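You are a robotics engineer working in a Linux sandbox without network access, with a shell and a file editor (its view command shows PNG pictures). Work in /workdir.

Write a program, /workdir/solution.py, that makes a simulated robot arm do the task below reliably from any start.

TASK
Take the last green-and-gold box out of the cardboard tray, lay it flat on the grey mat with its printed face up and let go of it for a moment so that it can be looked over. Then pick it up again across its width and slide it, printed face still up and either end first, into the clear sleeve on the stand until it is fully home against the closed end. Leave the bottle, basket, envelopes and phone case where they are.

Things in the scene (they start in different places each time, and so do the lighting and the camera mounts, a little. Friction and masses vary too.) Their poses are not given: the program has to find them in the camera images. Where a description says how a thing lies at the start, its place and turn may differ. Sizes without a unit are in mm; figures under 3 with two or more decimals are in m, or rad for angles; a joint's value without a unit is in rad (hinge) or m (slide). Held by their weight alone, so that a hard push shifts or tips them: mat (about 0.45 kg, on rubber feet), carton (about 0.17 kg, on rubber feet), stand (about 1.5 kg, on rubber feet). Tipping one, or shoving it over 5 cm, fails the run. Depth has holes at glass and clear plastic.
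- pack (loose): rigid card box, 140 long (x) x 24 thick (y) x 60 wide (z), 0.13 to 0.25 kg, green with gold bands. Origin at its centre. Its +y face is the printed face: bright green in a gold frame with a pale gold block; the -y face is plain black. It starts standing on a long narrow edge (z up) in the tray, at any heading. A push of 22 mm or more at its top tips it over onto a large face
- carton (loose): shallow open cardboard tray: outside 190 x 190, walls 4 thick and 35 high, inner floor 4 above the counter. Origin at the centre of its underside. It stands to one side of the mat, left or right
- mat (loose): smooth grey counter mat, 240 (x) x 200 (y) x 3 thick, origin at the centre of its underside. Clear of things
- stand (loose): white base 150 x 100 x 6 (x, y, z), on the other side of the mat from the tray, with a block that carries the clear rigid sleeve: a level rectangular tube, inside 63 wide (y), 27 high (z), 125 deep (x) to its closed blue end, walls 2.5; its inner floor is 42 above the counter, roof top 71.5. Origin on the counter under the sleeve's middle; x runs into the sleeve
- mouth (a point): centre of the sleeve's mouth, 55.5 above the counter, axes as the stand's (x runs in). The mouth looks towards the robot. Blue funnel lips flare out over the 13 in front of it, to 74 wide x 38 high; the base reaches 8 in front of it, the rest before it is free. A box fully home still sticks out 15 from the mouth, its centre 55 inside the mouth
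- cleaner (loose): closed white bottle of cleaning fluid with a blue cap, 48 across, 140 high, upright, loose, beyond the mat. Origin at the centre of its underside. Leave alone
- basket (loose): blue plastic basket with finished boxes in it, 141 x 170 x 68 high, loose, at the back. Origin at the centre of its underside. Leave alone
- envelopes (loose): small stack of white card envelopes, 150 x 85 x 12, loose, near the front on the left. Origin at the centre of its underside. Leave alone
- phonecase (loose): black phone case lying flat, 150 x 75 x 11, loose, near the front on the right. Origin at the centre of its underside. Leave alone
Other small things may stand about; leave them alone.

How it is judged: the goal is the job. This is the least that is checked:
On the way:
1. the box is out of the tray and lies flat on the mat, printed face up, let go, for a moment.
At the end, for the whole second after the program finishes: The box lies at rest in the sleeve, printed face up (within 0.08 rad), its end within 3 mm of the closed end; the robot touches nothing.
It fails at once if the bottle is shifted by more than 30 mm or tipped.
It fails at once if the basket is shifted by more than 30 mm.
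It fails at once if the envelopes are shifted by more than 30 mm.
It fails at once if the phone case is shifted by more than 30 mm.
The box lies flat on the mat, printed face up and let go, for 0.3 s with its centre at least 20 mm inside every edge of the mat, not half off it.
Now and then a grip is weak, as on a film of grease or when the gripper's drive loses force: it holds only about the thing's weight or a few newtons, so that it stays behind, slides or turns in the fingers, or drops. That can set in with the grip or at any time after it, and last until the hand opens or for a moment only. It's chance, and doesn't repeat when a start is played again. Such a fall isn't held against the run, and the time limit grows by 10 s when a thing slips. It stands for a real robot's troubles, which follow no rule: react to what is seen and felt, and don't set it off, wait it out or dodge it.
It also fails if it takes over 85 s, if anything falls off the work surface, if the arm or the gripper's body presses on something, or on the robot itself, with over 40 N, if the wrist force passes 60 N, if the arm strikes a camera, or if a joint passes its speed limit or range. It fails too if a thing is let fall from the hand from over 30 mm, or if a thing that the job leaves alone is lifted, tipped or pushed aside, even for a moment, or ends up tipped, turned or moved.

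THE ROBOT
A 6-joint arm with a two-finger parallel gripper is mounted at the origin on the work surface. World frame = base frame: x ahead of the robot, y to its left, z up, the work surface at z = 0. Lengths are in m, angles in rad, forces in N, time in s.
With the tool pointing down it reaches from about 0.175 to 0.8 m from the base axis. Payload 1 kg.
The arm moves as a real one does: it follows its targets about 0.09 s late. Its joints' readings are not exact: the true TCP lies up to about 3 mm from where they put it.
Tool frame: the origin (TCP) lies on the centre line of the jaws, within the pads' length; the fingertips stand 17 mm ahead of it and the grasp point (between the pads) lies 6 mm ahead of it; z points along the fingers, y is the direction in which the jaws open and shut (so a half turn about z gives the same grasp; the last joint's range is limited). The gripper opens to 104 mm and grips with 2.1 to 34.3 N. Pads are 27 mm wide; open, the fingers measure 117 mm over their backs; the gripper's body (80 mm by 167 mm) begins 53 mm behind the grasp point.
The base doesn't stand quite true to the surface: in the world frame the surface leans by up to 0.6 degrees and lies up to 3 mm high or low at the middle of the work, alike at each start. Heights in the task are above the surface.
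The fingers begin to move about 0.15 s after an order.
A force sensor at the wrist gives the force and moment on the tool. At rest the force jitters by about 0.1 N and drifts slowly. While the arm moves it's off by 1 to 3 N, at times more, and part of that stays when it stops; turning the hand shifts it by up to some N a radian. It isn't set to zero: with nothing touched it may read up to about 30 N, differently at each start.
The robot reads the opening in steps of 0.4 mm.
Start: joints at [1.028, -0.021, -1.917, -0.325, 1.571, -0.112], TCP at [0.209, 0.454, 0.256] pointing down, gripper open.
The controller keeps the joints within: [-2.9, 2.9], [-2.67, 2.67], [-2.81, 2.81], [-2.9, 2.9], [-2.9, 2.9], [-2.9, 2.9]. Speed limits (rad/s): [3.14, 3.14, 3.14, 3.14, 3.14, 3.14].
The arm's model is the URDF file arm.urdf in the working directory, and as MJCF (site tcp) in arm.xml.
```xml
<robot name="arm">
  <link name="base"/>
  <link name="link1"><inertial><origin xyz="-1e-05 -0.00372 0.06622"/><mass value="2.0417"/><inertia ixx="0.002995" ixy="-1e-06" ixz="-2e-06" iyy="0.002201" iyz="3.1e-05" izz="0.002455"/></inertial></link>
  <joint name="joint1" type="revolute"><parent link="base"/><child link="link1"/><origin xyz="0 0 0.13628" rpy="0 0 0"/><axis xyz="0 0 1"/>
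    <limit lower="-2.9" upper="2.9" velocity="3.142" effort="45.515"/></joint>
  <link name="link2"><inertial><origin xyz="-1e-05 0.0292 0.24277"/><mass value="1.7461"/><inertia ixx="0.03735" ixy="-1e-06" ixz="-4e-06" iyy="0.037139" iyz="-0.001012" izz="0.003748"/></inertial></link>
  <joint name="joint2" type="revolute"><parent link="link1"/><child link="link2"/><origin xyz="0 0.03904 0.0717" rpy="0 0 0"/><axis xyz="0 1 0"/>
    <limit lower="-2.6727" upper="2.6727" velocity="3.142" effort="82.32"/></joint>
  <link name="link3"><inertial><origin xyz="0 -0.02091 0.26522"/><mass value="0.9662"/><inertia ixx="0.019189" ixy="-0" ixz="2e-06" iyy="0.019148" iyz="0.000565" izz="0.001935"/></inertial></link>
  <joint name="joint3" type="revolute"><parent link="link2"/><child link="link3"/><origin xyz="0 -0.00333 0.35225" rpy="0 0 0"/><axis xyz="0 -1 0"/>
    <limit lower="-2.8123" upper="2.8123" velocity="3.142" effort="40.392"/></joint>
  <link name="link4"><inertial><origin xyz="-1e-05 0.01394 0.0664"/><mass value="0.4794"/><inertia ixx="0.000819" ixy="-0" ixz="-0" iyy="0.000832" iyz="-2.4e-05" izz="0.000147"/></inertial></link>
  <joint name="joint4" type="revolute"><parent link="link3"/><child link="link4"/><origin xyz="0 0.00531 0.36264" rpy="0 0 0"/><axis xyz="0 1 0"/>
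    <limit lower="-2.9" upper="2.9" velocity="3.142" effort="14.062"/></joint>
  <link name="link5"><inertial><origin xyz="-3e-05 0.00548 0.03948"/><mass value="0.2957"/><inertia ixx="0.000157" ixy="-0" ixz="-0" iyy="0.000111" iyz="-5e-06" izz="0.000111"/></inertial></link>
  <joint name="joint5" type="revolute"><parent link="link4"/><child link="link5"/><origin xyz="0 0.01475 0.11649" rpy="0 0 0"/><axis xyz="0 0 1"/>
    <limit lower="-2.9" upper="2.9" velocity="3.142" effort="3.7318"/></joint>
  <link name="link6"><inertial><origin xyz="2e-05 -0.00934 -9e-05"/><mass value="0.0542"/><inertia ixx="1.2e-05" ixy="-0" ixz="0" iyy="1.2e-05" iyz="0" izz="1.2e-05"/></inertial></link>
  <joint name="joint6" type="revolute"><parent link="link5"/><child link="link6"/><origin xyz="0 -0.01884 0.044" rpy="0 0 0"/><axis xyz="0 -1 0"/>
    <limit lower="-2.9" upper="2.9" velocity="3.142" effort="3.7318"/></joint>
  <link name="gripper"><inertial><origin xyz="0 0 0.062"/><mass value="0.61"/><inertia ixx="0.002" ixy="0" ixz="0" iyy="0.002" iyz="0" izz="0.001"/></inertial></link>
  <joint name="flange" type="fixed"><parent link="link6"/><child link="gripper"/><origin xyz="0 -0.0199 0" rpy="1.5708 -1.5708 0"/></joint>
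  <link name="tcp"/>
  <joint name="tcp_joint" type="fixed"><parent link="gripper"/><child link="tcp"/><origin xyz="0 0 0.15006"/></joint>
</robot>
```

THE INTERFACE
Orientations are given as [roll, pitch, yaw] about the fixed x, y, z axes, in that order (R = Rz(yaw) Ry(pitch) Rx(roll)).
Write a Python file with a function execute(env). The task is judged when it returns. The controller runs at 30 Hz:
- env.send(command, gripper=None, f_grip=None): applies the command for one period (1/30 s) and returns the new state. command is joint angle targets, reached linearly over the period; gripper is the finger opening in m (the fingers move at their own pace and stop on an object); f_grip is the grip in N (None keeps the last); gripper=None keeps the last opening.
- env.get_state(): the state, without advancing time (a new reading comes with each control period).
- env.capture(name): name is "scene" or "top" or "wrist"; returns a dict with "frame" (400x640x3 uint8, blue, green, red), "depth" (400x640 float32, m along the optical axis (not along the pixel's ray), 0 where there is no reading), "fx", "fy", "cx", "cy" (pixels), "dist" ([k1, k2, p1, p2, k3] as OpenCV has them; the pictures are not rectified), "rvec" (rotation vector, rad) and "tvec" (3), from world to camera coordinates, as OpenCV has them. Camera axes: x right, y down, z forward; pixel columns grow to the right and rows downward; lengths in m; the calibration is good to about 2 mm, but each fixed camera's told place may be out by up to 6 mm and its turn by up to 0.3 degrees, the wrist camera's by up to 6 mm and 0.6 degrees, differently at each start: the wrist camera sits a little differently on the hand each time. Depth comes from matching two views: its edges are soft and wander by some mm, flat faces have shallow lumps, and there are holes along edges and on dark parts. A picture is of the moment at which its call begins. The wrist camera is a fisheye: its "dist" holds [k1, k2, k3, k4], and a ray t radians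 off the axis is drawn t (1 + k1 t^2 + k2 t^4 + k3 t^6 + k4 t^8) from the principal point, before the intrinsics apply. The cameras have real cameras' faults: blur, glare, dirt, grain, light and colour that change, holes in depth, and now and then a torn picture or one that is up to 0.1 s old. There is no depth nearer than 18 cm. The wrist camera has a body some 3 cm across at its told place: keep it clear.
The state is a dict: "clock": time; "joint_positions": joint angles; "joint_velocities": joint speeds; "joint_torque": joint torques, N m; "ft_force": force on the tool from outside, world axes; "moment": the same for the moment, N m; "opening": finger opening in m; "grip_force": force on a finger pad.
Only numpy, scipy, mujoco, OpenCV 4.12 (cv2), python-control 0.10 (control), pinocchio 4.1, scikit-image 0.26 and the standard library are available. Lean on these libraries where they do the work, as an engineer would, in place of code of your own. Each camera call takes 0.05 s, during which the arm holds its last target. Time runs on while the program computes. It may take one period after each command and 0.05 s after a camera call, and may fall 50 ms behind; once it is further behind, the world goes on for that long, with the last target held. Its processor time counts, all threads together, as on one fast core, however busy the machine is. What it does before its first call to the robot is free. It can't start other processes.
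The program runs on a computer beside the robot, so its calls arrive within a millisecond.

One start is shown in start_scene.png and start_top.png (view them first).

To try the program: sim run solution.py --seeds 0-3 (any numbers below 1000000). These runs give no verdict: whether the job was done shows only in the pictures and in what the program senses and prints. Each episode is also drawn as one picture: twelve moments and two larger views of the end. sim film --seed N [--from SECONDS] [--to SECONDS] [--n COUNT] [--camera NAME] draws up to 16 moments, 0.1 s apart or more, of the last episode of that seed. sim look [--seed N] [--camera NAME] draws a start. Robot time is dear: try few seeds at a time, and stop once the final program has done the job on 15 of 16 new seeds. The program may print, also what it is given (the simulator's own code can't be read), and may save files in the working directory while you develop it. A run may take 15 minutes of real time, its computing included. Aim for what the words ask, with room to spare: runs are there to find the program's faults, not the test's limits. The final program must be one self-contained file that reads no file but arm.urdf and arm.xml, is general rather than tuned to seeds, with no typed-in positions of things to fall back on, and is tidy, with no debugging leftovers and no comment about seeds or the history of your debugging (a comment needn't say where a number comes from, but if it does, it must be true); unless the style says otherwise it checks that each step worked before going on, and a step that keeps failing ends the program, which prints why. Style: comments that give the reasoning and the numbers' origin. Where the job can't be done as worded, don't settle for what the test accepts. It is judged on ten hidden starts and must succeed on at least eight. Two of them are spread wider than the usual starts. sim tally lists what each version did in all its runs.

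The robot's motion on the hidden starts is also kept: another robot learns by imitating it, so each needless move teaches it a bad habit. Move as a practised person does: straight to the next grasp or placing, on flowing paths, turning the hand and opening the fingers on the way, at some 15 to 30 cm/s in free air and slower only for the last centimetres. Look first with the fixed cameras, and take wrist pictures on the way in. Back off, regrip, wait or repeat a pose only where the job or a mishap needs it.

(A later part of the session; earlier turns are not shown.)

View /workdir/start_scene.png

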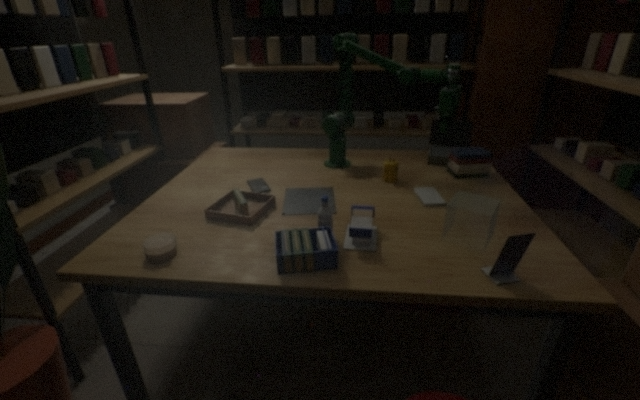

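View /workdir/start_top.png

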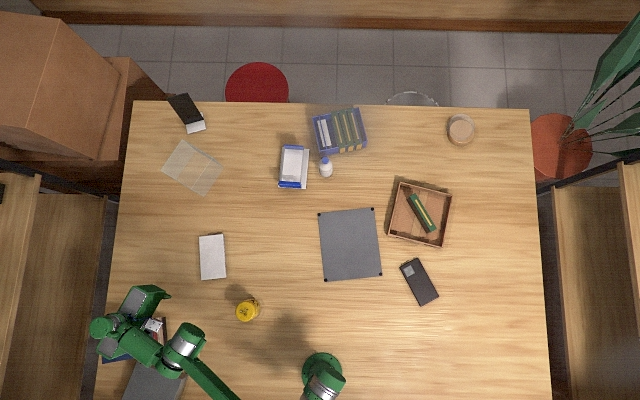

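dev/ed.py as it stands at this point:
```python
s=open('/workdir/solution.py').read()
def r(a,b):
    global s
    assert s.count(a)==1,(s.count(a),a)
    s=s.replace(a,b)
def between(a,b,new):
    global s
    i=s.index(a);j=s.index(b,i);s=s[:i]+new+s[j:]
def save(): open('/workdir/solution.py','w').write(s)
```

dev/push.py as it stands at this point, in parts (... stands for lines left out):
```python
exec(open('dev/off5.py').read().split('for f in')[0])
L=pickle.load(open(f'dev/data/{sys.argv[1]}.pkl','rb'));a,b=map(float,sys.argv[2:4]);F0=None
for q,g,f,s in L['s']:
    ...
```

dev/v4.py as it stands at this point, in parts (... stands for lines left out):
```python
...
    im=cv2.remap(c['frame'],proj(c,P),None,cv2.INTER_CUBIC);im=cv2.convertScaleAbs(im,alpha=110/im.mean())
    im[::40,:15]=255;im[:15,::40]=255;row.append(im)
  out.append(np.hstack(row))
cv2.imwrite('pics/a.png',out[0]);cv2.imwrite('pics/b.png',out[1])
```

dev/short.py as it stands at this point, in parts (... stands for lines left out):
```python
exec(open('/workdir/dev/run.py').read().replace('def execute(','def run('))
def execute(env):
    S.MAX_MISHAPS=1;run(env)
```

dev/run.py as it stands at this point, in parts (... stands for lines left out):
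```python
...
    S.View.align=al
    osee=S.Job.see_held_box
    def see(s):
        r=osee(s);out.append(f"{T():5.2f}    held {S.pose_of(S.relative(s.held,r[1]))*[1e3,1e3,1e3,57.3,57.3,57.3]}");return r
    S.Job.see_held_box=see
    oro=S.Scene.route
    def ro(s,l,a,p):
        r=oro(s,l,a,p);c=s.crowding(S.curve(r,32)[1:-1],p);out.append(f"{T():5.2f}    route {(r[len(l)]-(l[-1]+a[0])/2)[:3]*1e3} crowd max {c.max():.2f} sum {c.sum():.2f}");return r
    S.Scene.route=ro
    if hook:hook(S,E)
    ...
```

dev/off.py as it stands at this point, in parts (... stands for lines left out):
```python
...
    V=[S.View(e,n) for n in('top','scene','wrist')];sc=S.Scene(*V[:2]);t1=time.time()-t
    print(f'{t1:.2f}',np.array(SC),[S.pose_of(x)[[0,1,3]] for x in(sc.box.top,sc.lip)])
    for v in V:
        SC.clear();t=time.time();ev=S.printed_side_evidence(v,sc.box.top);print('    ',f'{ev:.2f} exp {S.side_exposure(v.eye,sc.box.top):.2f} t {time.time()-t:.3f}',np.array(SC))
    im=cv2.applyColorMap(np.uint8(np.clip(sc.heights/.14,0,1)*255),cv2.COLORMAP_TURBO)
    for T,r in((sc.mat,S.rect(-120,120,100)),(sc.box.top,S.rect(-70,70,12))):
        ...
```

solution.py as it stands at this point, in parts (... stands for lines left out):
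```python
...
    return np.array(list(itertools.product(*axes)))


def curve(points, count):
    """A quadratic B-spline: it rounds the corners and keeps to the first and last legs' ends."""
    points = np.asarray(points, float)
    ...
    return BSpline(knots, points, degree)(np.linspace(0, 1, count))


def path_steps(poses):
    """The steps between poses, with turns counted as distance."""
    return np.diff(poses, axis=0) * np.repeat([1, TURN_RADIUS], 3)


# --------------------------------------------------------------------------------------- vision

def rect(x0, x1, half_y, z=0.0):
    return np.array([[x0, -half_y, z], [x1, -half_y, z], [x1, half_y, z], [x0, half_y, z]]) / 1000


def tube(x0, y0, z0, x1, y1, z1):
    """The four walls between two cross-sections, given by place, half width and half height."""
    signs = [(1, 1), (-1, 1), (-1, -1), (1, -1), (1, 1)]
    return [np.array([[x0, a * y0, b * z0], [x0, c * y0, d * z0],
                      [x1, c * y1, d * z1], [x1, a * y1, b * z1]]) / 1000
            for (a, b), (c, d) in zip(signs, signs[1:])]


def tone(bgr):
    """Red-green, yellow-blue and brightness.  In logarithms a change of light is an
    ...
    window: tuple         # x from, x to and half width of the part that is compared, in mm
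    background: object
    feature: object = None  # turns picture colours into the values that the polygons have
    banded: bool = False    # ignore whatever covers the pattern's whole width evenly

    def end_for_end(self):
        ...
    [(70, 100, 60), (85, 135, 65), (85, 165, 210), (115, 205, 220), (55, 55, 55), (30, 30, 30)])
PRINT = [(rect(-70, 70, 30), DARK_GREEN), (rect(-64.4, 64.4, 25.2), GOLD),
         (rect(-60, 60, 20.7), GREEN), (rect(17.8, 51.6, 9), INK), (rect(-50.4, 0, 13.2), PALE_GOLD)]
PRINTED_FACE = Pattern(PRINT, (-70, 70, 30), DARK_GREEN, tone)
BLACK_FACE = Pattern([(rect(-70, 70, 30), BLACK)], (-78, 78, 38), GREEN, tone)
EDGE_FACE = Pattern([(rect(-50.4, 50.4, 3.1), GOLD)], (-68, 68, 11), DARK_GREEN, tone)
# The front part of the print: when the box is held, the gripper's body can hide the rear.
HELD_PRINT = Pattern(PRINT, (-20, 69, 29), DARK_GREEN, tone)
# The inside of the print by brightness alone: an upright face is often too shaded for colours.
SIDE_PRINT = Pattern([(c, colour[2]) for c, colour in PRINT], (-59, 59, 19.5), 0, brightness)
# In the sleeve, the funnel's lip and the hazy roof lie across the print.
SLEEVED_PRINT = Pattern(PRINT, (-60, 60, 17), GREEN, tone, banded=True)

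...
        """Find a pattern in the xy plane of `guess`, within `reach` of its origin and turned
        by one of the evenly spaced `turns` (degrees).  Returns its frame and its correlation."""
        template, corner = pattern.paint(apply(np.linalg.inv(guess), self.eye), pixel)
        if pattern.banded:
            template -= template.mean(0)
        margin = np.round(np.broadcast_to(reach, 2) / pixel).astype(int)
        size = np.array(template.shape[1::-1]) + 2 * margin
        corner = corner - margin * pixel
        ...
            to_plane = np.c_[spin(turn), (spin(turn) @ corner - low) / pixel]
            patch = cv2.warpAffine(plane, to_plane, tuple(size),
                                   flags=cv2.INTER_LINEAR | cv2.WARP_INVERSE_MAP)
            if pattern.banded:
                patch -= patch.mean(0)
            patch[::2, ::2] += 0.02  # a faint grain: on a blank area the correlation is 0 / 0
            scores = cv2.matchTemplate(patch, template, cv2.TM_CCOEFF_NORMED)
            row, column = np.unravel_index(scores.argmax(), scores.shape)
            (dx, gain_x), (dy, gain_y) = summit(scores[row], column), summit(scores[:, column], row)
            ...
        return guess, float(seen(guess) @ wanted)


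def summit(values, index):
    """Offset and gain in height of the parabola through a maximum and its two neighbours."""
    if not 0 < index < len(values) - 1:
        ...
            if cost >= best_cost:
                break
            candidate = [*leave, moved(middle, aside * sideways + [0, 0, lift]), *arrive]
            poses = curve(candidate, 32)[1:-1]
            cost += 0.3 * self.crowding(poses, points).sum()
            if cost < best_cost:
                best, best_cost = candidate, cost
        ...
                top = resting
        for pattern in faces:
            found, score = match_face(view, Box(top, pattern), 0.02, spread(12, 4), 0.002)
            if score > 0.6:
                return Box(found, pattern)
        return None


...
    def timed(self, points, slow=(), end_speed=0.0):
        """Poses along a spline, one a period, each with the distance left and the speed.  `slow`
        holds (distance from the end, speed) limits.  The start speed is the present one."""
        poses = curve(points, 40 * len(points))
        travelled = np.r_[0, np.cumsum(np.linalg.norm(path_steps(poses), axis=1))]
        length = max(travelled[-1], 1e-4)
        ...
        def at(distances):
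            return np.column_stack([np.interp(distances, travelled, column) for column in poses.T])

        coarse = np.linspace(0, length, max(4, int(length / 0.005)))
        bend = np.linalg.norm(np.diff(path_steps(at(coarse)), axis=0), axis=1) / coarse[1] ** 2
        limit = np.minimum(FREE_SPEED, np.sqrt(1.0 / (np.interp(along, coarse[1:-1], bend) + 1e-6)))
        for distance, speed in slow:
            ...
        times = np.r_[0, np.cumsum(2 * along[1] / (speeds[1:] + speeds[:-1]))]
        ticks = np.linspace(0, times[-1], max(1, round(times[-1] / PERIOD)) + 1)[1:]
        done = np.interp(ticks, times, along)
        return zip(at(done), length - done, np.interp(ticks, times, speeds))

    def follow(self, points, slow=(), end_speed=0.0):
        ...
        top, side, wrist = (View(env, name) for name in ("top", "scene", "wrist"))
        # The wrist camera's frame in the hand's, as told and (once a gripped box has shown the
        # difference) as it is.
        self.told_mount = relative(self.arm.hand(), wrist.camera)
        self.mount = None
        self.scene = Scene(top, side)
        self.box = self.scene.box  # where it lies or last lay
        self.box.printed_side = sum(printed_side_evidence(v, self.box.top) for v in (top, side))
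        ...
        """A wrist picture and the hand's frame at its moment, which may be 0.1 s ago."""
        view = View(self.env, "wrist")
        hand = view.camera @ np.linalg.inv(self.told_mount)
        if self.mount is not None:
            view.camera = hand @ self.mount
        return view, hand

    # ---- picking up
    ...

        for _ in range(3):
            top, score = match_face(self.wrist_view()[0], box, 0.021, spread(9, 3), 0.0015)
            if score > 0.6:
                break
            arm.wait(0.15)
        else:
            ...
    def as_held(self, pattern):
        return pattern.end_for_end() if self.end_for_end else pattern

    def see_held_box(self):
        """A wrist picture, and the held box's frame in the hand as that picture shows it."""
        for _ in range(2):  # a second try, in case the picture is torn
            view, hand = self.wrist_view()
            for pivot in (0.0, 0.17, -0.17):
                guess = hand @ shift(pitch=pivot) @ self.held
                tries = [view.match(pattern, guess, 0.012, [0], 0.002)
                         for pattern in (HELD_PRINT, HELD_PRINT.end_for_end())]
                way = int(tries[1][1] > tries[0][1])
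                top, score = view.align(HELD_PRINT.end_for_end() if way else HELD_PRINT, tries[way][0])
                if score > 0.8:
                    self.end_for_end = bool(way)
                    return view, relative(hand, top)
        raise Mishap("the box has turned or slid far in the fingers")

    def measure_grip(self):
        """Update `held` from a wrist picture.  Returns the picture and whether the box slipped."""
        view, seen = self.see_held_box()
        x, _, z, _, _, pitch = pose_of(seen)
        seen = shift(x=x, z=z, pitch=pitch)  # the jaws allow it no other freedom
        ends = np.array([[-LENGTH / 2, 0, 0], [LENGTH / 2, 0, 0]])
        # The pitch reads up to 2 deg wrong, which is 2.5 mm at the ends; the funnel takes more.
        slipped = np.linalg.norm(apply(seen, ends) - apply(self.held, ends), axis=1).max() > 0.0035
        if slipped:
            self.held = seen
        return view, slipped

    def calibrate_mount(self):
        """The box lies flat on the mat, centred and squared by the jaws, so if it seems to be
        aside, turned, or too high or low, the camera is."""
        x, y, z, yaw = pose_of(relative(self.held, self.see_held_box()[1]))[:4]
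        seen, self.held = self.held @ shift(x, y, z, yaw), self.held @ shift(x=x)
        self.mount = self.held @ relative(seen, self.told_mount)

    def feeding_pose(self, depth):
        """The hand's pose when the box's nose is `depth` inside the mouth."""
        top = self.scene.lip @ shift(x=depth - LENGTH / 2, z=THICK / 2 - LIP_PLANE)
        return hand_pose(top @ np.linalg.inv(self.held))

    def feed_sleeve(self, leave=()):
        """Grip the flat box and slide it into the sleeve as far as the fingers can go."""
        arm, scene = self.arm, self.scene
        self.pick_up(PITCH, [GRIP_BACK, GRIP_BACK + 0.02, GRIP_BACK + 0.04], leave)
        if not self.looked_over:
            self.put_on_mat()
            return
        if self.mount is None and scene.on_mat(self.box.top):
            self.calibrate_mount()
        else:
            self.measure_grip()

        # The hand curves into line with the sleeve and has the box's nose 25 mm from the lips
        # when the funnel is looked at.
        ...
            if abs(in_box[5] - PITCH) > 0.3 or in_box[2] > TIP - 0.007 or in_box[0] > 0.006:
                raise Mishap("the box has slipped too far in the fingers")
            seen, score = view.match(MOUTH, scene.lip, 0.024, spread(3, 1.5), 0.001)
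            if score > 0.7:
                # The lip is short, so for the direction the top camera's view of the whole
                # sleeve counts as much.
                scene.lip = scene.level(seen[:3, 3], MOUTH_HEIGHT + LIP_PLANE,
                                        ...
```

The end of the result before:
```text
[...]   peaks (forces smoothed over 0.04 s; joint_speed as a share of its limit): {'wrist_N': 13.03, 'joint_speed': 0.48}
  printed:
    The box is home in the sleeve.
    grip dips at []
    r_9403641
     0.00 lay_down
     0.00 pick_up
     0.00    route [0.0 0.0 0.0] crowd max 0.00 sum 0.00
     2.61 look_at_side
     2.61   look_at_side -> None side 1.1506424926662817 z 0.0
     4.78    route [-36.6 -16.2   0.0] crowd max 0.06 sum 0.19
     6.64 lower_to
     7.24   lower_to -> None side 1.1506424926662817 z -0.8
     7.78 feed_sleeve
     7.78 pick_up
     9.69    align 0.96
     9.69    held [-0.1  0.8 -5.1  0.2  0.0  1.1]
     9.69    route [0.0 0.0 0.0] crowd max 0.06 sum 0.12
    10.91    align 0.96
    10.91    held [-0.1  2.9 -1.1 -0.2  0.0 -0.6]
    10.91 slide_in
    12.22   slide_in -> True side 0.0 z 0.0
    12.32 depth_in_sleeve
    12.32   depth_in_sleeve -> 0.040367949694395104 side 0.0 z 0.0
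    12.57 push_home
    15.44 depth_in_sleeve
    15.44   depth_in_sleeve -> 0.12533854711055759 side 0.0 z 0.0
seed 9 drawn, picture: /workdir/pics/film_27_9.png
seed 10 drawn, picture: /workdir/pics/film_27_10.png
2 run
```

```bash
cd /workdir; python dev/push.py r_8559787 11.8 12.6; python dev/push.py r_9403641 13.3 14.1; cat > dev/off7.py <<'E'
exec(open('dev/off5.py').read().split('for f in')[0])
C=pickle.load(open('dev/data/r_989061370.pkl','rb'))['c'];V=[S.View(E({n:c}),n) for t,n,c,s in C];sc=S.Scene(*V[:2])
ims=[cv2.convertScaleAbs(V[i].rectify(sc.box.top,(-.12,-.05),(.12,.05),.0005),alpha=1.5) for i in (0,3,6,8)]
cv2.imwrite('pics/a.png',np.hstack([np.vstack(ims),cv2.resize(V[3].colour,(1280,800))]))
E
python dev/off7.py
```

View /workdir/pics/a.png

View /workdir/pics/film_27_9.png

```text
11.80 [-1.0  1.7 -0.1] [0.0 0.0 0.0] [0.0 0.0 0.0] 85.0 0.0
11.83 [-1.0  1.7 -0.1] [-0.8  0.2 -0.1] [ 0.1 -0.5  0.3] 79.8 0.0
11.87 [-1.0  1.7 -0.1] [-1.0  0.4 -0.1] [ 0.1 -0.8  0.4] 72.3 0.0
11.90 [-0.5  1.7  0.3] [-1.1  0.5 -0.1] [ 0.2 -0.8  0.1] 63.8 0.0
11.93 [0.3 1.7 0.8] [-1.0  0.7  0.1] [ 0.2 -0.9 -0.0] 54.9 0.0
11.97 [1.9 1.7 1.8] [-0.8  1.0  0.3] [ 0.3 -1.0  0.5] 45.6 0.0
12.00 [3.8 1.7 3.1] [-0.5  1.3  0.3] [ 0.2 -0.8  0.4] 39.7 0.0
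12.03 [5.8 1.7 4.3] [0.3 1.4 0.7] [-0.2 -1.1  0.0] 36.7 0.0
12.07 [7.8 1.7 5.6] [2.0 1.5 1.8] [ 0.0 -0.9 -0.5] 35.2 0.0
12.10 [9.7 1.8 6.8] [4.0 1.6 3.1] [-0.2  0.1 -0.6] 34.9 0.0
12.13 [11.7  1.8  8.0] [6.1 1.6 4.5] [-0.2 -0.1 -0.4] 34.5 0.0
12.17 [13.7  1.8  9.2] [8.3 1.8 5.9] [-0.1 -0.8 -1.0] 34.1 0.0
12.20 [15.7  1.8 10.4] [10.6  2.0  7.2] [ 0.1 -1.2 -0.2] 34.1 0.0
12.23 [17.7  1.8 11.6] [12.5  2.1  8.3] [-1.2 -1.9 -0.5] 34.1 0.6
12.27 [19.7  1.8 12.7] [14.5  2.5  9.2] [ 0.3 -0.9 -0.6] 34.1 0.2
12.30 [21.7  1.8 13.8] [16.5  2.5 10.3] [-0.1 -0.7 -0.1] 34.1 0.2
12.33 [23.8  1.8 14.9] [18.6  2.4 11.6] [ 0.0 -0.3 -0.3] 34.1 0.4
12.37 [25.8  1.8 16.0] [20.6  2.4 12.8] [ 0.1  0.1 -0.3] 34.1 0.2
12.40 [27.9  1.8 17.0] [22.7  2.2 14.0] [-0.2 -0.1 -0.4] 34.1 0.2
12.43 [30.0  1.8 18.0] [24.8  2.1 15.2] [-0.4 -0.5 -0.2] 34.1 0.2
12.47 [32.1  1.8 19.0] [26.9  2.0 16.4] [-0.5  0.0 -0.1] 34.1 0.2
12.50 [34.2  1.8 19.9] [29.0  1.8 17.8] [-0.2 -0.5 -0.5] 34.1 0.2
12.53 [36.4  1.8 20.7] [31.2  1.7 19.1] [ 0.1 -0.8 -0.4] 34.1 0.2
12.57 [38.6  1.8 21.4] [33.5  1.6 20.5] [-0.2 -0.6 -0.1] 34.1 0.2
12.60 [40.9  1.8 22.1] [35.7  1.4 21.7] [ 0.2 -0.4 -0.6] 34.1 0.2
13.31 [-3.3 -2.2 -0.8] [0.0 0.0 0.0] [0.0 0.0 0.0] 86.1 0.0
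13.34 [-3.3 -2.2 -0.8] [-1.5 -0.2 -0.3] [ 0.2 -0.1 -0.5] 85.0 0.0
13.38 [-3.3 -2.2 -0.8] [-2.3 -0.5 -0.6] [-0.1  0.3 -0.1] 79.8 0.0
13.41 [-3.3 -2.2 -0.8] [-2.7 -0.7 -0.6] [ 0.3 -0.2 -0.1] 72.3 0.0
13.44 [-2.7 -2.2 -0.4] [-2.8 -0.8 -0.6] [ 0.3 -0.1 -0.2] 63.8 0.0
13.47 [-1.9 -2.2  0.1] [-2.8 -0.8 -0.4] [ 0.7 -0.2 -0.4] 54.9 0.0
13.51 [-0.3 -2.2  1.1] [-2.8 -0.8 -0.2] [0.4 0.1 0.2] 45.6 0.0
13.54 [ 1.7 -2.2  2.3] [-2.6 -1.0 -0.3] [ 0.1 -0.2 -0.2] 39.7 0.0
13.57 [ 3.7 -2.2  3.6] [-1.7 -1.2  0.2] [ 0.5 -0.4 -0.5] 36.7 0.0
13.61 [ 5.7 -2.2  4.8] [-0.1 -1.3  1.2] [ 0.1 -0.6 -0.2] 35.2 0.0
13.64 [ 7.7 -2.2  6.0] [ 1.9 -1.3  2.5] [ 0.2 -0.6  0.1] 34.9 0.0
13.68 [ 9.7 -2.2  7.2] [ 4.1 -1.5  3.8] [ 0.1 -0.0 -0.2] 34.5 0.0
13.71 [11.7 -2.2  8.4] [ 6.2 -1.6  5.2] [ 0.0 -0.1 -0.1] 34.1 0.0
13.74 [13.7 -2.2  9.5] [ 8.4 -1.7  6.5] [ 0.2  0.0 -0.2] 34.1 0.0
13.78 [15.8 -2.2 10.7] [10.3 -1.9  7.5] [-1.1 -0.7 -1.0] 34.1 0.7
13.81 [17.8 -2.2 11.8] [11.9 -2.1  8.2] [-1.1 -0.7 -1.2] 34.1 0.4
13.84 [19.9 -2.2 12.9] [14.0 -2.1  9.3] [ 0.0 -1.0 -1.6] 34.1 0.3
13.88 [22.0 -2.3 14.0] [16.2 -2.2 10.6] [-0.2 -0.1 -1.2] 34.1 0.3
13.91 [24.0 -2.3 15.0] [18.4 -2.2 11.8] [ 0.1 -0.2 -0.4] 34.1 0.3
13.94 [26.2 -2.3 16.0] [20.6 -2.3 13.0] [-0.6  0.2 -0.7] 34.1 0.3
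13.97 [28.3 -2.3 17.0] [22.8 -2.2 14.2] [-1.0  0.0 -0.5] 34.1 0.3
14.01 [30.4 -2.3 17.9] [25.0 -2.3 15.3] [-0.8 -0.0 -1.2] 34.1 0.3
14.04 [32.6 -2.3 18.8] [27.2 -2.3 16.5] [-1.1 -0.2 -1.4] 34.1 0.3
14.07 [34.8 -2.3 19.6] [29.4 -2.3 17.6] [-1.1 -1.0 -1.0] 34.1 0.2
```

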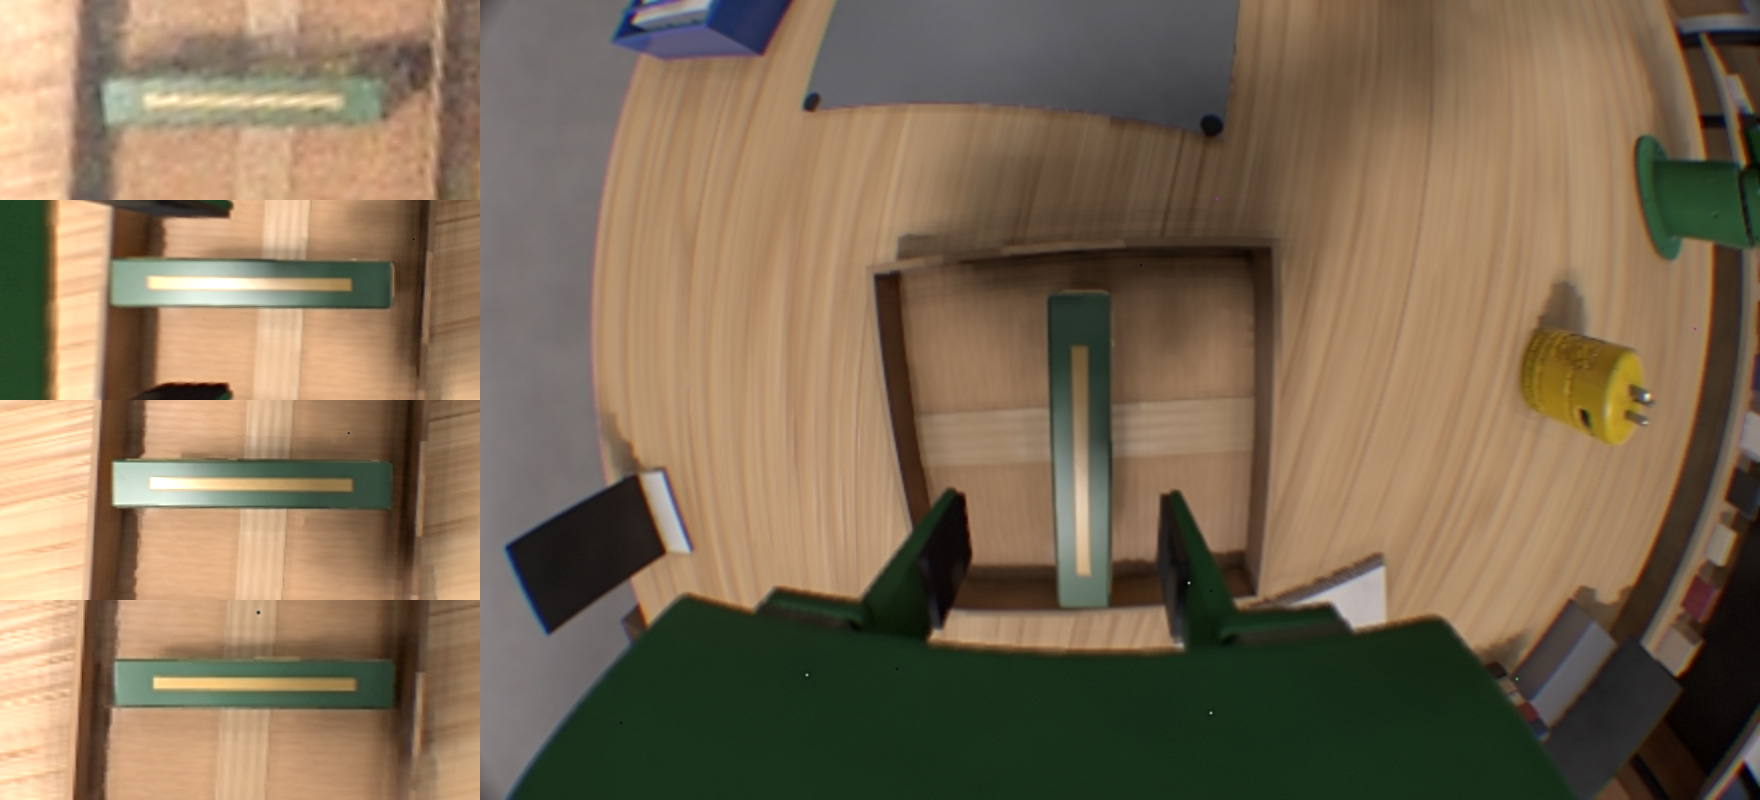

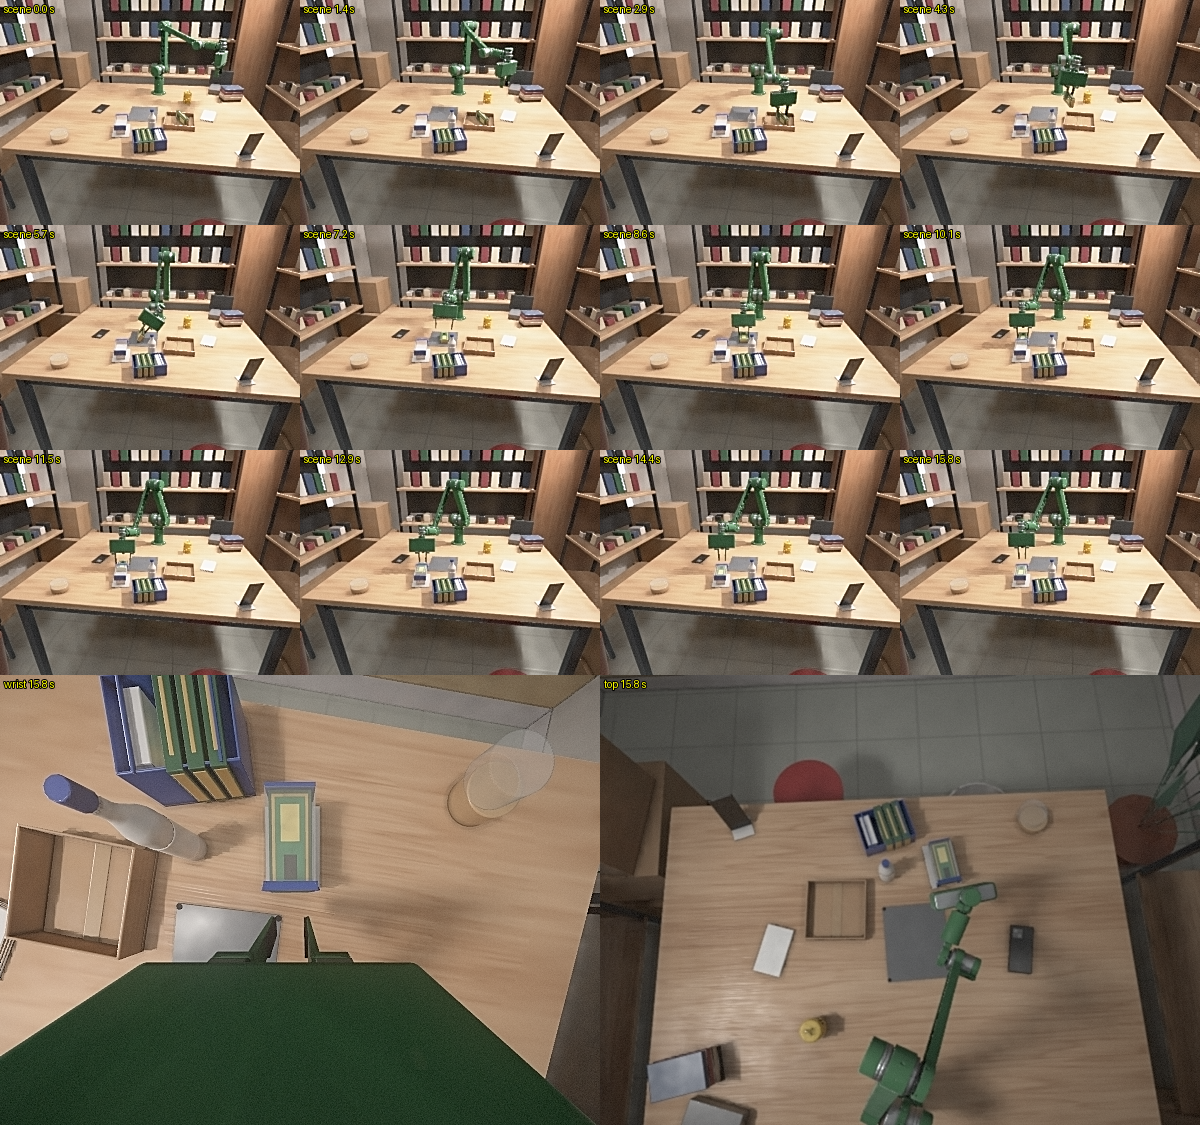

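```bash
cd /workdir; python - <<'E'
import sys;sys.path.insert(0,'dev');from ed import *
r('''        if pattern.banded:
            template -= template.mean(0)
''','')
r('''            if pattern.banded:
                patch -= patch.mean(0)
''','')
r("scores = cv2.matchTemplate(patch, template, cv2.TM_CCOEFF_NORMED)","""scores = (banded_correlation(patch, template) if pattern.banded else
                      cv2.matchTemplate(patch, template, cv2.TM_CCOEFF_NORMED))""")
r('''def summit(''','''def banded_correlation(patch, template):
    """Normalised correlation with each column's mean taken out, of template and patch alike."""
    rows, columns = template.shape[:2]
    template = template - template.mean(0)
    product = cv2.matchTemplate(patch, template, cv2.TM_CCORR)
    variance = (cv2.blur(patch ** 2, (1, rows), anchor=(0, 0))
                - cv2.blur(patch, (1, rows), anchor=(0, 0)) ** 2).sum(2)
    energy = rows * cv2.boxFilter(variance, -1, (columns, 1), anchor=(0, 0), normalize=False)
    energy = np.maximum(energy[:product.shape[0], :product.shape[1]], 1e-6)
    return product / np.sqrt(energy) / np.linalg.norm(template)


def summit(''')
r("# ignore whatever covers the pattern's whole width evenly","# ignore what lies evenly across it: glare, shadows, the funnel's lip")
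r("(-70, 70, 30), DARK_GREEN, tone)","(-70, 70, 29), DARK_GREEN, tone, banded=True)")
r("(-68, 68, 11), DARK_GREEN, tone)","(-68, 68, 11), DARK_GREEN, tone, banded=True)")
r("(-20, 69, 29), DARK_GREEN, tone)","(-20, 69, 29), DARK_GREEN, tone, banded=True)")
r("# In the sleeve, the funnel's lip and the hazy roof lie across the print.","# The middle of the print, which the sleeve's walls do not hide.")
r('''def path_steps(poses):
    """The steps between poses, with turns counted as distance."""
    return np.diff(poses, axis=0) * np.repeat([1, TURN_RADIUS], 3)
''','''def path_steps(poses):
    """The steps between poses, with turns counted as distance."""
    return np.diff(poses, axis=0) * np.repeat([1, TURN_RADIUS], 3)


class Path:
    """A quadratic B-spline of poses, by distance.  It leaves and arrives along the first and last
    legs between `points` and rounds the corners in between."""

    def __init__(self, points):
        degree = min(2, len(points) - 1)
        knots = np.r_[[0] * degree, np.linspace(0, 1, len(points) - degree + 1), [1] * degree]
        self.poses = BSpline(knots, np.array(points), degree)(np.linspace(0, 1, 40 * len(points)))
        self.travelled = np.r_[0, np.cumsum(np.linalg.norm(path_steps(self.poses), axis=1))]
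        self.length = max(self.travelled[-1], 1e-4)

    def at(self, distances):
        return np.column_stack([np.interp(distances, self.travelled, c) for c in self.poses.T])
''')
between("def curve(","def path_steps","")
between("        poses = curve(points, 40","        coarse = np","""        path = Path(points)
        length = path.length
        along = np.linspace(0, length, max(8, int(length / 0.001)))
""")
r("path_steps(at(coarse))","path_steps(path.at(coarse))")
r("zip(at(done)","zip(path.at(done)")
r("""            poses = curve(candidate, 32)[1:-1]
            cost += 0.3 * self.crowding(poses, points).sum()""","""            path = Path(candidate)
            poses = path.at(np.linspace(0, path.length, int(path.length / 0.015) + 3)[1:-1])
            cost += 10 * path.length * self.crowding(poses, points).mean()""")
r("""            if score > 0.6:
                break
            arm.wait(0.15)""","""            if score > 0.5:
                break
            arm.wait(0.15)""")
r("""            if score > 0.7:
                # The lip""","""            if score > 0.55:
                # The lip""")
between("    def see_held_box(","    def feeding_pose",'''    def see_held_box(self):
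        """A wrist picture, its hand frame, and the held box's frame in the hand as it shows."""
        for _ in range(2):  # a second try, in case the picture is torn
            view, hand = self.wrist_view()
            fits = []
            for pivot in (0.0, 0.17, -0.17):
                guess = hand @ shift(pitch=pivot) @ self.held
                ways = (HELD_PRINT, HELD_PRINT.end_for_end())
                tries = [view.match(pattern, guess, 0.012, [0], 0.002) for pattern in ways]
                way = int(tries[1][1] > tries[0][1])
                fits.append((*view.align(ways[way], tries[way][0]), way))
                if fits[-1][1] > 0.85:
                    break
            top, score, way = max(fits, key=lambda fit: fit[1])
            if score > 0.7:
                self.end_for_end = bool(way)
                return view, hand, relative(hand, top)
        raise Mishap("the box has turned or slid far in the fingers")

    def measure_grip(self, on_mat=False):
        """Update `held` and the camera's mount from a wrist picture.  Returns the picture and
        whether the box has slipped.

        The jaws centre and square the box, so if it seems to be aside or turned, the camera is.
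        The same goes for its height while it still lies on the mat.
        """
        view, hand, seen = self.see_held_box()
        x, y, z, yaw, _, pitch = pose_of(relative(self.held, seen))
        actual = self.held @ shift(x=x, z=0 if on_mat else z)
        self.mount = actual @ relative(self.held @ shift(x, y, z, yaw), self.mount)
        view.camera = hand @ self.mount
        if on_mat:
            self.held = actual
            return view, False
        # The pitch reads up to 2 deg wrong, which is 2.5 mm at the ends; the funnel takes more.
        slipped = max(abs(x), abs(z) + abs(pitch) * LENGTH / 2) > 0.0035
        if slipped:
            self.held = actual @ shift(pitch=pitch)
        return view, slipped

''')
r('''        if self.mount is None and scene.on_mat(self.box.top):
            self.calibrate_mount()
        else:
            self.measure_grip()
''','''        self.measure_grip(scene.on_mat(self.box.top))
''')
r('''        self.told_mount = relative(self.arm.hand(), wrist.camera)
        self.mount = None
''','''        self.told_mount = self.mount = relative(self.arm.hand(), wrist.camera)
''')
r('''        if self.mount is not None:
            view.camera = hand @ self.mount
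''','''        view.camera = hand @ self.mount
''')
save()
s=open('dev/run.py').read()
s=s.replace("S.curve(r,32)[1:-1]","S.Path(r).at(np.arange(.01,S.Path(r).length,.02))").replace("crowd max {c.max():.2f} sum {c.sum():.2f}","crowd {''.join(str(min(9,int(np.ceil(x*9)))) for x in c)}").replace("s.held,r[1]","s.held,r[2]")
open('dev/run.py','w').write(s)
E
cat > dev/off8.py <<'E'
exec(open('dev/off5.py').read().split('for f in')[0])
for f in sorted(glob.glob('dev/data/r_*')):
    C=pickle.load(open(f,'rb'))['c'];V=[S.View(E({n:c}),n) for t,n,c,s in C[:8]];sc=S.Scene(*V[:2]);o=[]
    for v in V[:5]:
        t=time.time();T,s=v.match(S.EDGE_FACE,sc.box.top,.021,S.spread(9,3),.0015);o.append(f'{s:.2f} {S.relative(sc.box.top,T)[:2,3]*1e3}')
    print(f,*o,f'{time.time()-t:.3f}')
E
python dev/off8.py; sim run dev/run.py --seeds 13,15,16,17,18,19 | grep -v "0.00 [lp]\|depth_in_sleeve$\|align"
```

```text
dev/data/r_510136703.pkl 0.64 [ 0.0 -0.0] 0.20 [20.9 10.6] 0.95 [8.7 2.0] 0.07 [20.0 -7.7] 0.06 [21.0 -1.7] 0.012
dev/data/r_514917598.pkl 0.66 [0.1 0.0] 0.14 [ -9.5 -14.1] 0.92 [-4.8 -6.9] 0.10 [23.9 16.6] 0.17 [ 18.9 -20.8] 0.013
dev/data/r_624753432.pkl 0.63 [-0.1 -0.0] 0.24 [-0.0 -7.4] 0.94 [6.5 0.9] 0.11 [ 21.7 -20.3] 0.26 [-21.5  15.3] 0.013
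dev/data/r_624821215.pkl 0.67 [0.2 0.0] 0.22 [-0.7 -1.8] 0.93 [ 5.7 -3.0] 0.13 [-12.1 -14.9] 0.15 [-17.6 -23.1] 0.012
dev/data/r_626849019.pkl 0.54 [-0.1 -0.1] 0.04 [-20.9  19.8] 0.95 [-1.5  2.0] 0.96 [-1.3  3.4] 0.05 [-20.3  20.3] 0.012
dev/data/r_628152131.pkl 0.59 [-0.0  0.0] 0.23 [5.8 1.9] 0.94 [-2.6 -1.2] 0.10 [-12.6 -21.8] 0.14 [-20.0  -8.1] 0.011
dev/data/r_644945410.pkl 0.59 [-0.0 -0.0] 0.08 [-0.1  4.6] 0.94 [-1.1 -0.4] 0.08 [-11.9  -0.4] 0.11 [22.8 -9.9] 0.011
dev/data/r_648946519.pkl 0.60 [ 0.1 -0.0] 0.12 [ 6.4 -4.9] 0.94 [-1.2  4.0] 0.08 [-23.3  13.1] 0.07 [-17.5  14.1] 0.011
dev/data/r_8559787.pkl 0.57 [ 0.1 -0.0] 0.18 [-14.4   7.6] 0.57 [  3.3 -10.7] 0.92 [-12.0  -2.9] 0.06 [5.8 0.6] 0.011
dev/data/r_876888236.pkl 0.65 [-0.1 -0.0] 0.14 [ 5.6 -7.2] 0.41 [  5.3 -11.5] 0.93 [-5.1 -2.2] 0.08 [-23.3 -13.1] 0.011
dev/data/r_879013029.pkl 0.61 [-0.0  0.1] 0.25 [4.9 4.8] 0.18 [17.6 23.1] 0.69 [-1.1  4.7] 0.91 [-3.7  2.1] 0.013
dev/data/r_879441611.pkl 0.57 [ 0.1 -0.0] 0.18 [-14.4   7.6] 0.57 [  3.3 -10.7] 0.92 [-12.0  -2.9] 0.05 [6.2 0.5] 0.012
dev/data/r_883330156.pkl 0.70 [-0.0  0.1] 0.22 [ 3.5 -8.0] 0.29 [21.0  0.3] 0.81 [ 0.9 -7.4] 0.92 [-0.3 -7.5] 0.013
dev/data/r_901212729.pkl 0.66 [0.1 0.0] 0.11 [ -1.8 -10.3] 0.32 [-2.9 -6.0] 0.93 [-8.2 -6.3] 0.15 [0.3 7.8] 0.012
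dev/data/r_9403641.pkl 0.61 [-0.0  0.1] 0.25 [4.9 4.8] 0.18 [17.6 23.1] 0.67 [-1.1  4.8] 0.91 [-3.8  2.2] 0.013
dev/data/r_989061370.pkl 0.64 [0.0 0.1] 0.14 [2.8 4.5] 0.79 [6.1 5.4] 0.78 [ 4.5 -8.1] 0.77 [ 4.1 -7.9] 0.014
seed 13: ran (19.61 s, 0.21 s of it while the program computed)
  peaks (forces smoothed over 0.04 s; joint_speed as a share of its limit): {'wrist_N': 11.66, 'joint_speed': 0.64}
  printed:
    8.8 s: the box slipped out of the fingers
    The box is home in the sleeve.
    grip dips at [8.6 8.7]
    r_100501520
     0.00    #2 EDGE_FACE    0.67 d [-1.8  4.5] -1.06
     0.00    #2 rev          0.56 d [-2.4  0.6] 0.00
     0.00    route [0.0 0.0 0.0] crowd 0000000000000000000000000000
     2.62    #3 EDGE_FACE    0.77 d [ 4.5 -8.1] 0.41
     3.64    route [0.0 0.0 0.0] crowd 361000000000000000000
     5.47 lower_to
     6.01   lower_to -> None side -0.8 z 0.4
     6.54 feed_sleeve
     6.54 pick_up
     7.41    #4 rev          0.92 d [-1.6 -2.6] -0.08
     8.46    #5 rev          0.88 d [ 0.1 -3.3] 0.00
     8.46    held [ 0.4 -3.2 -0.1 -0.1  0.0 -0.9]
     8.46    route [ 0.0 -0.0  0.0] crowd 000000000111002
     8.84 recover
    10.04    #6 PRINTED_FACE 0.92 d [-0.2 -0.3] 0.62
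       found PRINTED_FACE [604.7  93.7  31.2 168.7   0.0   0.0] side 0.0 depth None
    10.04 feed_sleeve
    10.04 pick_up
    10.69    #7 rev          0.91 d [-0.9 -0.2] 0.14
    11.74    #8 rev          0.91 d [0.1 0.0] 0.00
    11.74    held [ 0.4 -0.0  0.0  0.1 -0.0 -0.6]
    11.74    route [-32.5  23.3   0.0] crowd 000000000000000
    13.22    #9 rev          0.93 d [-0.3 -0.0] -0.00
    13.22    held [-0.1  0.0 -0.3 -0.1  0.0 -1.2]
    13.22    #9 MOUTH        0.91 d [-4.7 -4.7] 0.70
    13.22 slide_in
    14.54   slide_in -> True side -0.0 z 0.0
    14.64    #10 MOUTH        0.93 d [-0.3 -0.7] 0.00
    14.64    #10 rev          0.79 d [-32.4   0.9] 0.00
    14.64   depth_in_sleeve -> 0.037639304757118255 side -0.0 z 0.0
    14.89 push_home
    17.69    #11 MOUTH        0.89 d [-0.5 -0.8] 0.00
    17.69    #11 rev          0.92 d [55.3  1.8] 0.00
    17.69   depth_in_sleeve -> 0.1253222308158875 side -0.0 z 0.0
seed 15: ran (15.89 s, 0.19 s of it while the program computed)
  peaks (forces smoothed over 0.04 s; joint_speed as a share of its limit): {'wrist_N': 9.71, 'joint_speed': 0.55}
  printed:
    The box is home in the sleeve.
    grip dips at []
    r_90101993
     0.00    #2 EDGE_FACE    0.65 d [9.0 4.2] -0.90
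     0.00    #2 rev          0.46 d [2.9 7.3] 0.00
     0.00    route [0.0 0.0 0.0] crowd 000000000000000000000000000
     1.38 look_at_side
     1.38    #3 EDGE_FACE    0.80 d [ 2.8 -3.9] 0.30
     1.38    #3 SIDE_PRINT   0.91 d [-0.0  2.5] -0.00
     1.38   look_at_side -> None side 1.2610767323287069 z 0.0
     2.59    #4 EDGE_FACE    0.92 d [-3.6  0.6] 0.26
     3.58    route [-31.1  25.1   0.0] crowd 330000000000000000000
     5.41 lower_to
     5.97   lower_to -> None side 1.2610767323287069 z 0.1
     6.51 feed_sleeve
     6.51 pick_up
     7.38    #5 PRINTED_FACE 0.86 d [2.6 3.9] -0.24
     8.43    held [ 2.3  5.2  5.3 -0.2 -0.0  0.2]
     8.43    route [0.0 0.0 0.0] crowd 0000000000
     9.57    held [-0.0 -0.0 -0.1 -0.0 -0.0 -0.0]
     9.57    #7 MOUTH        0.96 d [ 0.4 -3.7] 0.24
     9.57 slide_in
    10.96   slide_in -> True side 0.0 z 0.0
    11.06    #8 MOUTH        0.98 d [-1.0 -0.9] -0.00
    11.06    #8 SLEEVED_PRINT 0.76 d [-28.6   1.3] -0.00
    11.06   depth_in_sleeve -> 0.04136502698063854 side 0.0 z 0.0
    11.31 push_home
    13.97    #9 MOUTH        0.94 d [-1.3 -1.2] -0.00
    13.97    #9 SLEEVED_PRINT 0.91 d [55.9  1.8] -0.00
    13.97   depth_in_sleeve -> 0.1259450478628278 side 0.0 z 0.0
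seed 16: ran (16.02 s, 0.2 s of it while the program computed)
  peaks (forces smoothed over 0.04 s; joint_speed as a share of its limit): {'wrist_N': 10.71, 'joint_speed': 0.47}
  printed:
    The box is home in the sleeve.
    grip dips at []
    r_90539643
     0.00    #2 EDGE_FACE    0.53 d [4.9 0.2] 0.13
     0.00    #2 rev          0.80 d [11.0 -2.2] -0.00
     0.00    route [0.0 0.0 0.0] crowd 000000000000000000
     1.92    #3 EDGE_FACE    0.93 d [-1.5 -0.9] 0.38
     2.93    route [0.0 0.0 0.0] crowd 330000000000000000000
     4.73 lower_to
     5.27   lower_to -> None side -0.8924686241149904 z 0.4
     5.80 feed_sleeve
     5.80 pick_up
     6.67    #4 rev          0.93 d [0.6 3.1] 0.08
     7.72    #5 rev          0.91 d [0.8 0.4] -0.00
     7.72    held [ 1.2  0.0  4.3  0.0 -0.0  0.0]
     7.72    route [0.0 0.0 0.0] crowd 00000000000000001
     9.33    #6 rev          0.93 d [-0.2  0.5] -0.00
     9.33    held [ 0.0  0.7  0.0 -0.1 -0.0 -0.0]
     9.33    #6 MOUTH        0.95 d [-1.7  4.1] 0.34
     9.33 slide_in
    10.68   slide_in -> True side 0.0 z 0.0
    10.78    #7 MOUTH        0.95 d [ 0.5 -0.4] -0.00
    10.78    #7 rev          0.83 d [-32.9   0.6] -0.00
    10.78   depth_in_sleeve -> 0.037107055410742745 side 0.0 z 0.0
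    11.03 push_home
    14.10    #8 MOUTH        0.86 d [-0.1 -0.5] -0.00
    14.10    #8 rev          0.92 d [55.4  0.2] -0.00
    14.10   depth_in_sleeve -> 0.12543101447820665 side 0.0 z 0.0
seed 17: ran (30.45 s, 0.2 s of it while the program computed)
  peaks (forces smoothed over 0.04 s; joint_speed as a share of its limit): {'wrist_N': 4.95, 'joint_speed': 0.61}
  printed:
    11.2 s: the box does not lie as expected
    13.2 s: the box is nowhere to be seen
    15.4 s: the box is nowhere to be seen
    17.7 s: the box is nowhere to be seen
    20.0 s: the box is nowhere to be seen
    22.2 s: the box is nowhere to be seen
    24.5 s: the box is nowhere to be seen
    26.8 s: the box is nowhere to be seen
    29.1 s: the box is nowhere to be seen
    Stopped: 9 steps went wrong; the last: the box is nowhere to be seen.
    grip dips at []
    r_112375351
     0.00    #2 EDGE_FACE    0.71 d [ 2.0 -3.2] 1.30
     0.00    #2 SIDE_PRINT   0.55 d [-7.4 -6.2] 0.00
     0.00    #2 rev          0.61 d [-24.0  14.8] 0.00
     0.00    route [0.0 0.0 0.0] crowd 0000000000000000000000000000000000000000000
     2.62 look_at_side
     2.62    #3 EDGE_FACE    0.78 d [ 10.8 -17.4] -0.04
     2.62    #3 rev          0.62 d [9.4 2.0] 0.00
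     2.62   look_at_side -> None side 0.17421131846194904 z 0.0
     4.80 look_at_side
     4.80    #4 EDGE_FACE    0.93 d [  6.6 -12.7] 0.22
     4.80    #4 SIDE_PRINT   0.68 d [10.6 -0.4] -0.00
     4.80   look_at_side -> None side 0.5596413492847031 z 0.0
     5.82    #5 EDGE_FACE    0.94 d [ 5.3 -6.7] 0.19
     6.83    route [0.0 0.0 0.0] crowd 3300000000000000000000
     8.67 lower_to
     9.20   lower_to -> None side 0.5596413492847031 z 0.4
     9.73 feed_sleeve
     9.73 pick_up
    11.15 recover
    13.18    #12 BLACK_FACE   0.53 d [6.9 2.3] -8.73
    13.18 recover
    15.45 recover
    17.72 recover
    19.98    #24 BLACK_FACE   0.52 d [12.0 -0.6] -12.00
    19.98 recover
    22.25    #27 BLACK_FACE   0.53 d [10.2  2.0] -8.12
    22.25 recover
    24.52 recover
    26.78 recover
seed 18: ran (19.56 s, 0.21 s of it while the program computed)
  peaks (forces smoothed over 0.04 s; joint_speed as a share of its limit): {'wrist_N': 8.95, 'joint_speed': 0.55}
  printed:
    4.3 s: the box slipped out of the fingers
    The box is home in the sleeve.
    grip dips at [4.0 4.0]
    r_123873139
     0.00    #2 EDGE_FACE    0.59 d [-1.0  2.5] -1.22
     0.00    #2 rev          0.90 d [-0.6 -0.0] 0.00
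     0.00    route [0.0 0.0 0.0] crowd 000000000000000000000000000000
     1.09 look_at_side
     1.09    #3 EDGE_FACE    0.83 d [12.7  1.9] 0.31
     1.09    #3 rev          0.83 d [ 8.5 -5.4] 0.00
     1.09   look_at_side -> None side -1.194303788857049 z 0.0
     2.84    #4 EDGE_FACE    0.94 d [-4.4 -3.1] 0.54
     3.86    route [ 0.0 -0.0  0.0] crowd 311000000000000000000000000
     4.26 recover
     5.22    #5 EDGE_FACE    0.95 d [ 3.1 -0.9] -0.23
       found EDGE_FACE [579.8 287.2  64.1 109.6   0.0   0.0] side 0.9497823226599607 depth None
     5.22 lay_down
     5.22 pick_up
     5.72    #7 EDGE_FACE    0.94 d [-2.3 -0.0] 0.05
     6.74    route [ 0.0 -0.0  0.0] crowd 131000000000000000000000000
     8.97 lower_to
     9.44   lower_to -> None side -0.9497823226599607 z 1.3
     9.97 feed_sleeve
     9.97 pick_up
    10.84    #8 rev          0.86 d [1.8 2.3] -0.24
    11.89    #9 rev          0.81 d [ 1.3 -0.7] -0.00
    11.89    held [ 1.4 -1.2  7.0 -0.1 -0.0  0.7]
    11.89    route [0.0 0.0 0.0] crowd 00000001
    12.94    #10 rev          0.95 d [-0.3 -0.0] 0.00
    12.94    held [-0.1  0.0 -0.4 -0.1  0.0  0.0]
    12.94    #10 MOUTH        0.80 d [-5.2 -4.4] 0.89
    12.94 slide_in
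    14.22   slide_in -> True side 0.0 z 0.0
    14.32    #11 MOUTH        0.90 d [ 0.3 -0.7] 0.00
    14.32    #11 rev          0.77 d [-33.1   0.8] 0.00
    14.32   depth_in_sleeve -> 0.03685166762769222 side 0.0 z 0.0
    14.57 push_home
    17.64    #12 MOUTH        0.82 d [-0.2 -0.7] 0.00
    17.64    #12 rev          0.87 d [55.6 -0.3] 0.00
    17.64   depth_in_sleeve -> 0.1256454889178276 side 0.0 z 0.0
seed 19: ran (16.04 s, 0.23 s of it while the program computed)
  peaks (forces smoothed over 0.04 s; joint_speed as a share of its limit): {'wrist_N': 11.45, 'joint_speed': 0.54}
  printed:
    The box is home in the sleeve.
    grip dips at []
    r_112614376
     0.00    #2 EDGE_FACE    0.66 d [3.5 4.4] -0.07
     0.00    #2 SIDE_PRINT   0.83 d [ 8.3 -9.7] 0.00
     0.00    route [0.0 0.0 0.0] crowd 0000000000000000000000000
     2.44    #3 EDGE_FACE    0.95 d [ 1.1 -3.4] 0.03
     3.46    route [0.0 0.0 0.0] crowd 331000000000000000000
     5.26 lower_to
     5.83   lower_to -> None side 1.1984002257219437 z -0.1
     6.36 feed_sleeve
     6.36 pick_up
     7.22    #4 PRINTED_FACE 0.93 d [0.4 0.7] -0.20
     8.28    held [ 0.2  2.8 -1.6 -0.3 -0.0  1.6]
     8.28    route [0.0 0.0 0.0] crowd 0000000000001
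     9.62    held [-0.2  0.0 -0.5 -0.2 -0.0  0.2]
     9.62    #6 MOUTH        0.92 d [-5.7 -7.7] 0.27
     9.62 slide_in
    10.94   slide_in -> True side 0.0 z 0.0
    11.04    #7 MOUTH        0.94 d [-0.4 -0.8] -0.00
    11.04    #7 SLEEVED_PRINT 0.80 d [-30.6   1.0] -0.00
    11.04   depth_in_sleeve -> 0.03944156467914581 side 0.0 z 0.0
    11.29 push_home
    14.12    #8 MOUTH        0.88 d [-0.9 -0.9] -0.00
    14.12    #8 SLEEVED_PRINT 0.93 d [56.1  1.6] -0.00
    14.12   depth_in_sleeve -> 0.12606611865013834 side 0.0 z 0.0
seed 13 drawn, picture: /workdir/pics/film_33_13.png
seed 15 drawn, picture: /workdir/pics/film_33_15.png
seed 16 drawn, picture: /workdir/pics/film_33_16.png
seed 17 drawn, picture: /workdir/pics/film_33_17.png
seed 18 drawn, picture: /workdir/pics/film_33_18.png
seed 19 drawn, picture: /workdir/pics/film_33_19.png
6 run
```

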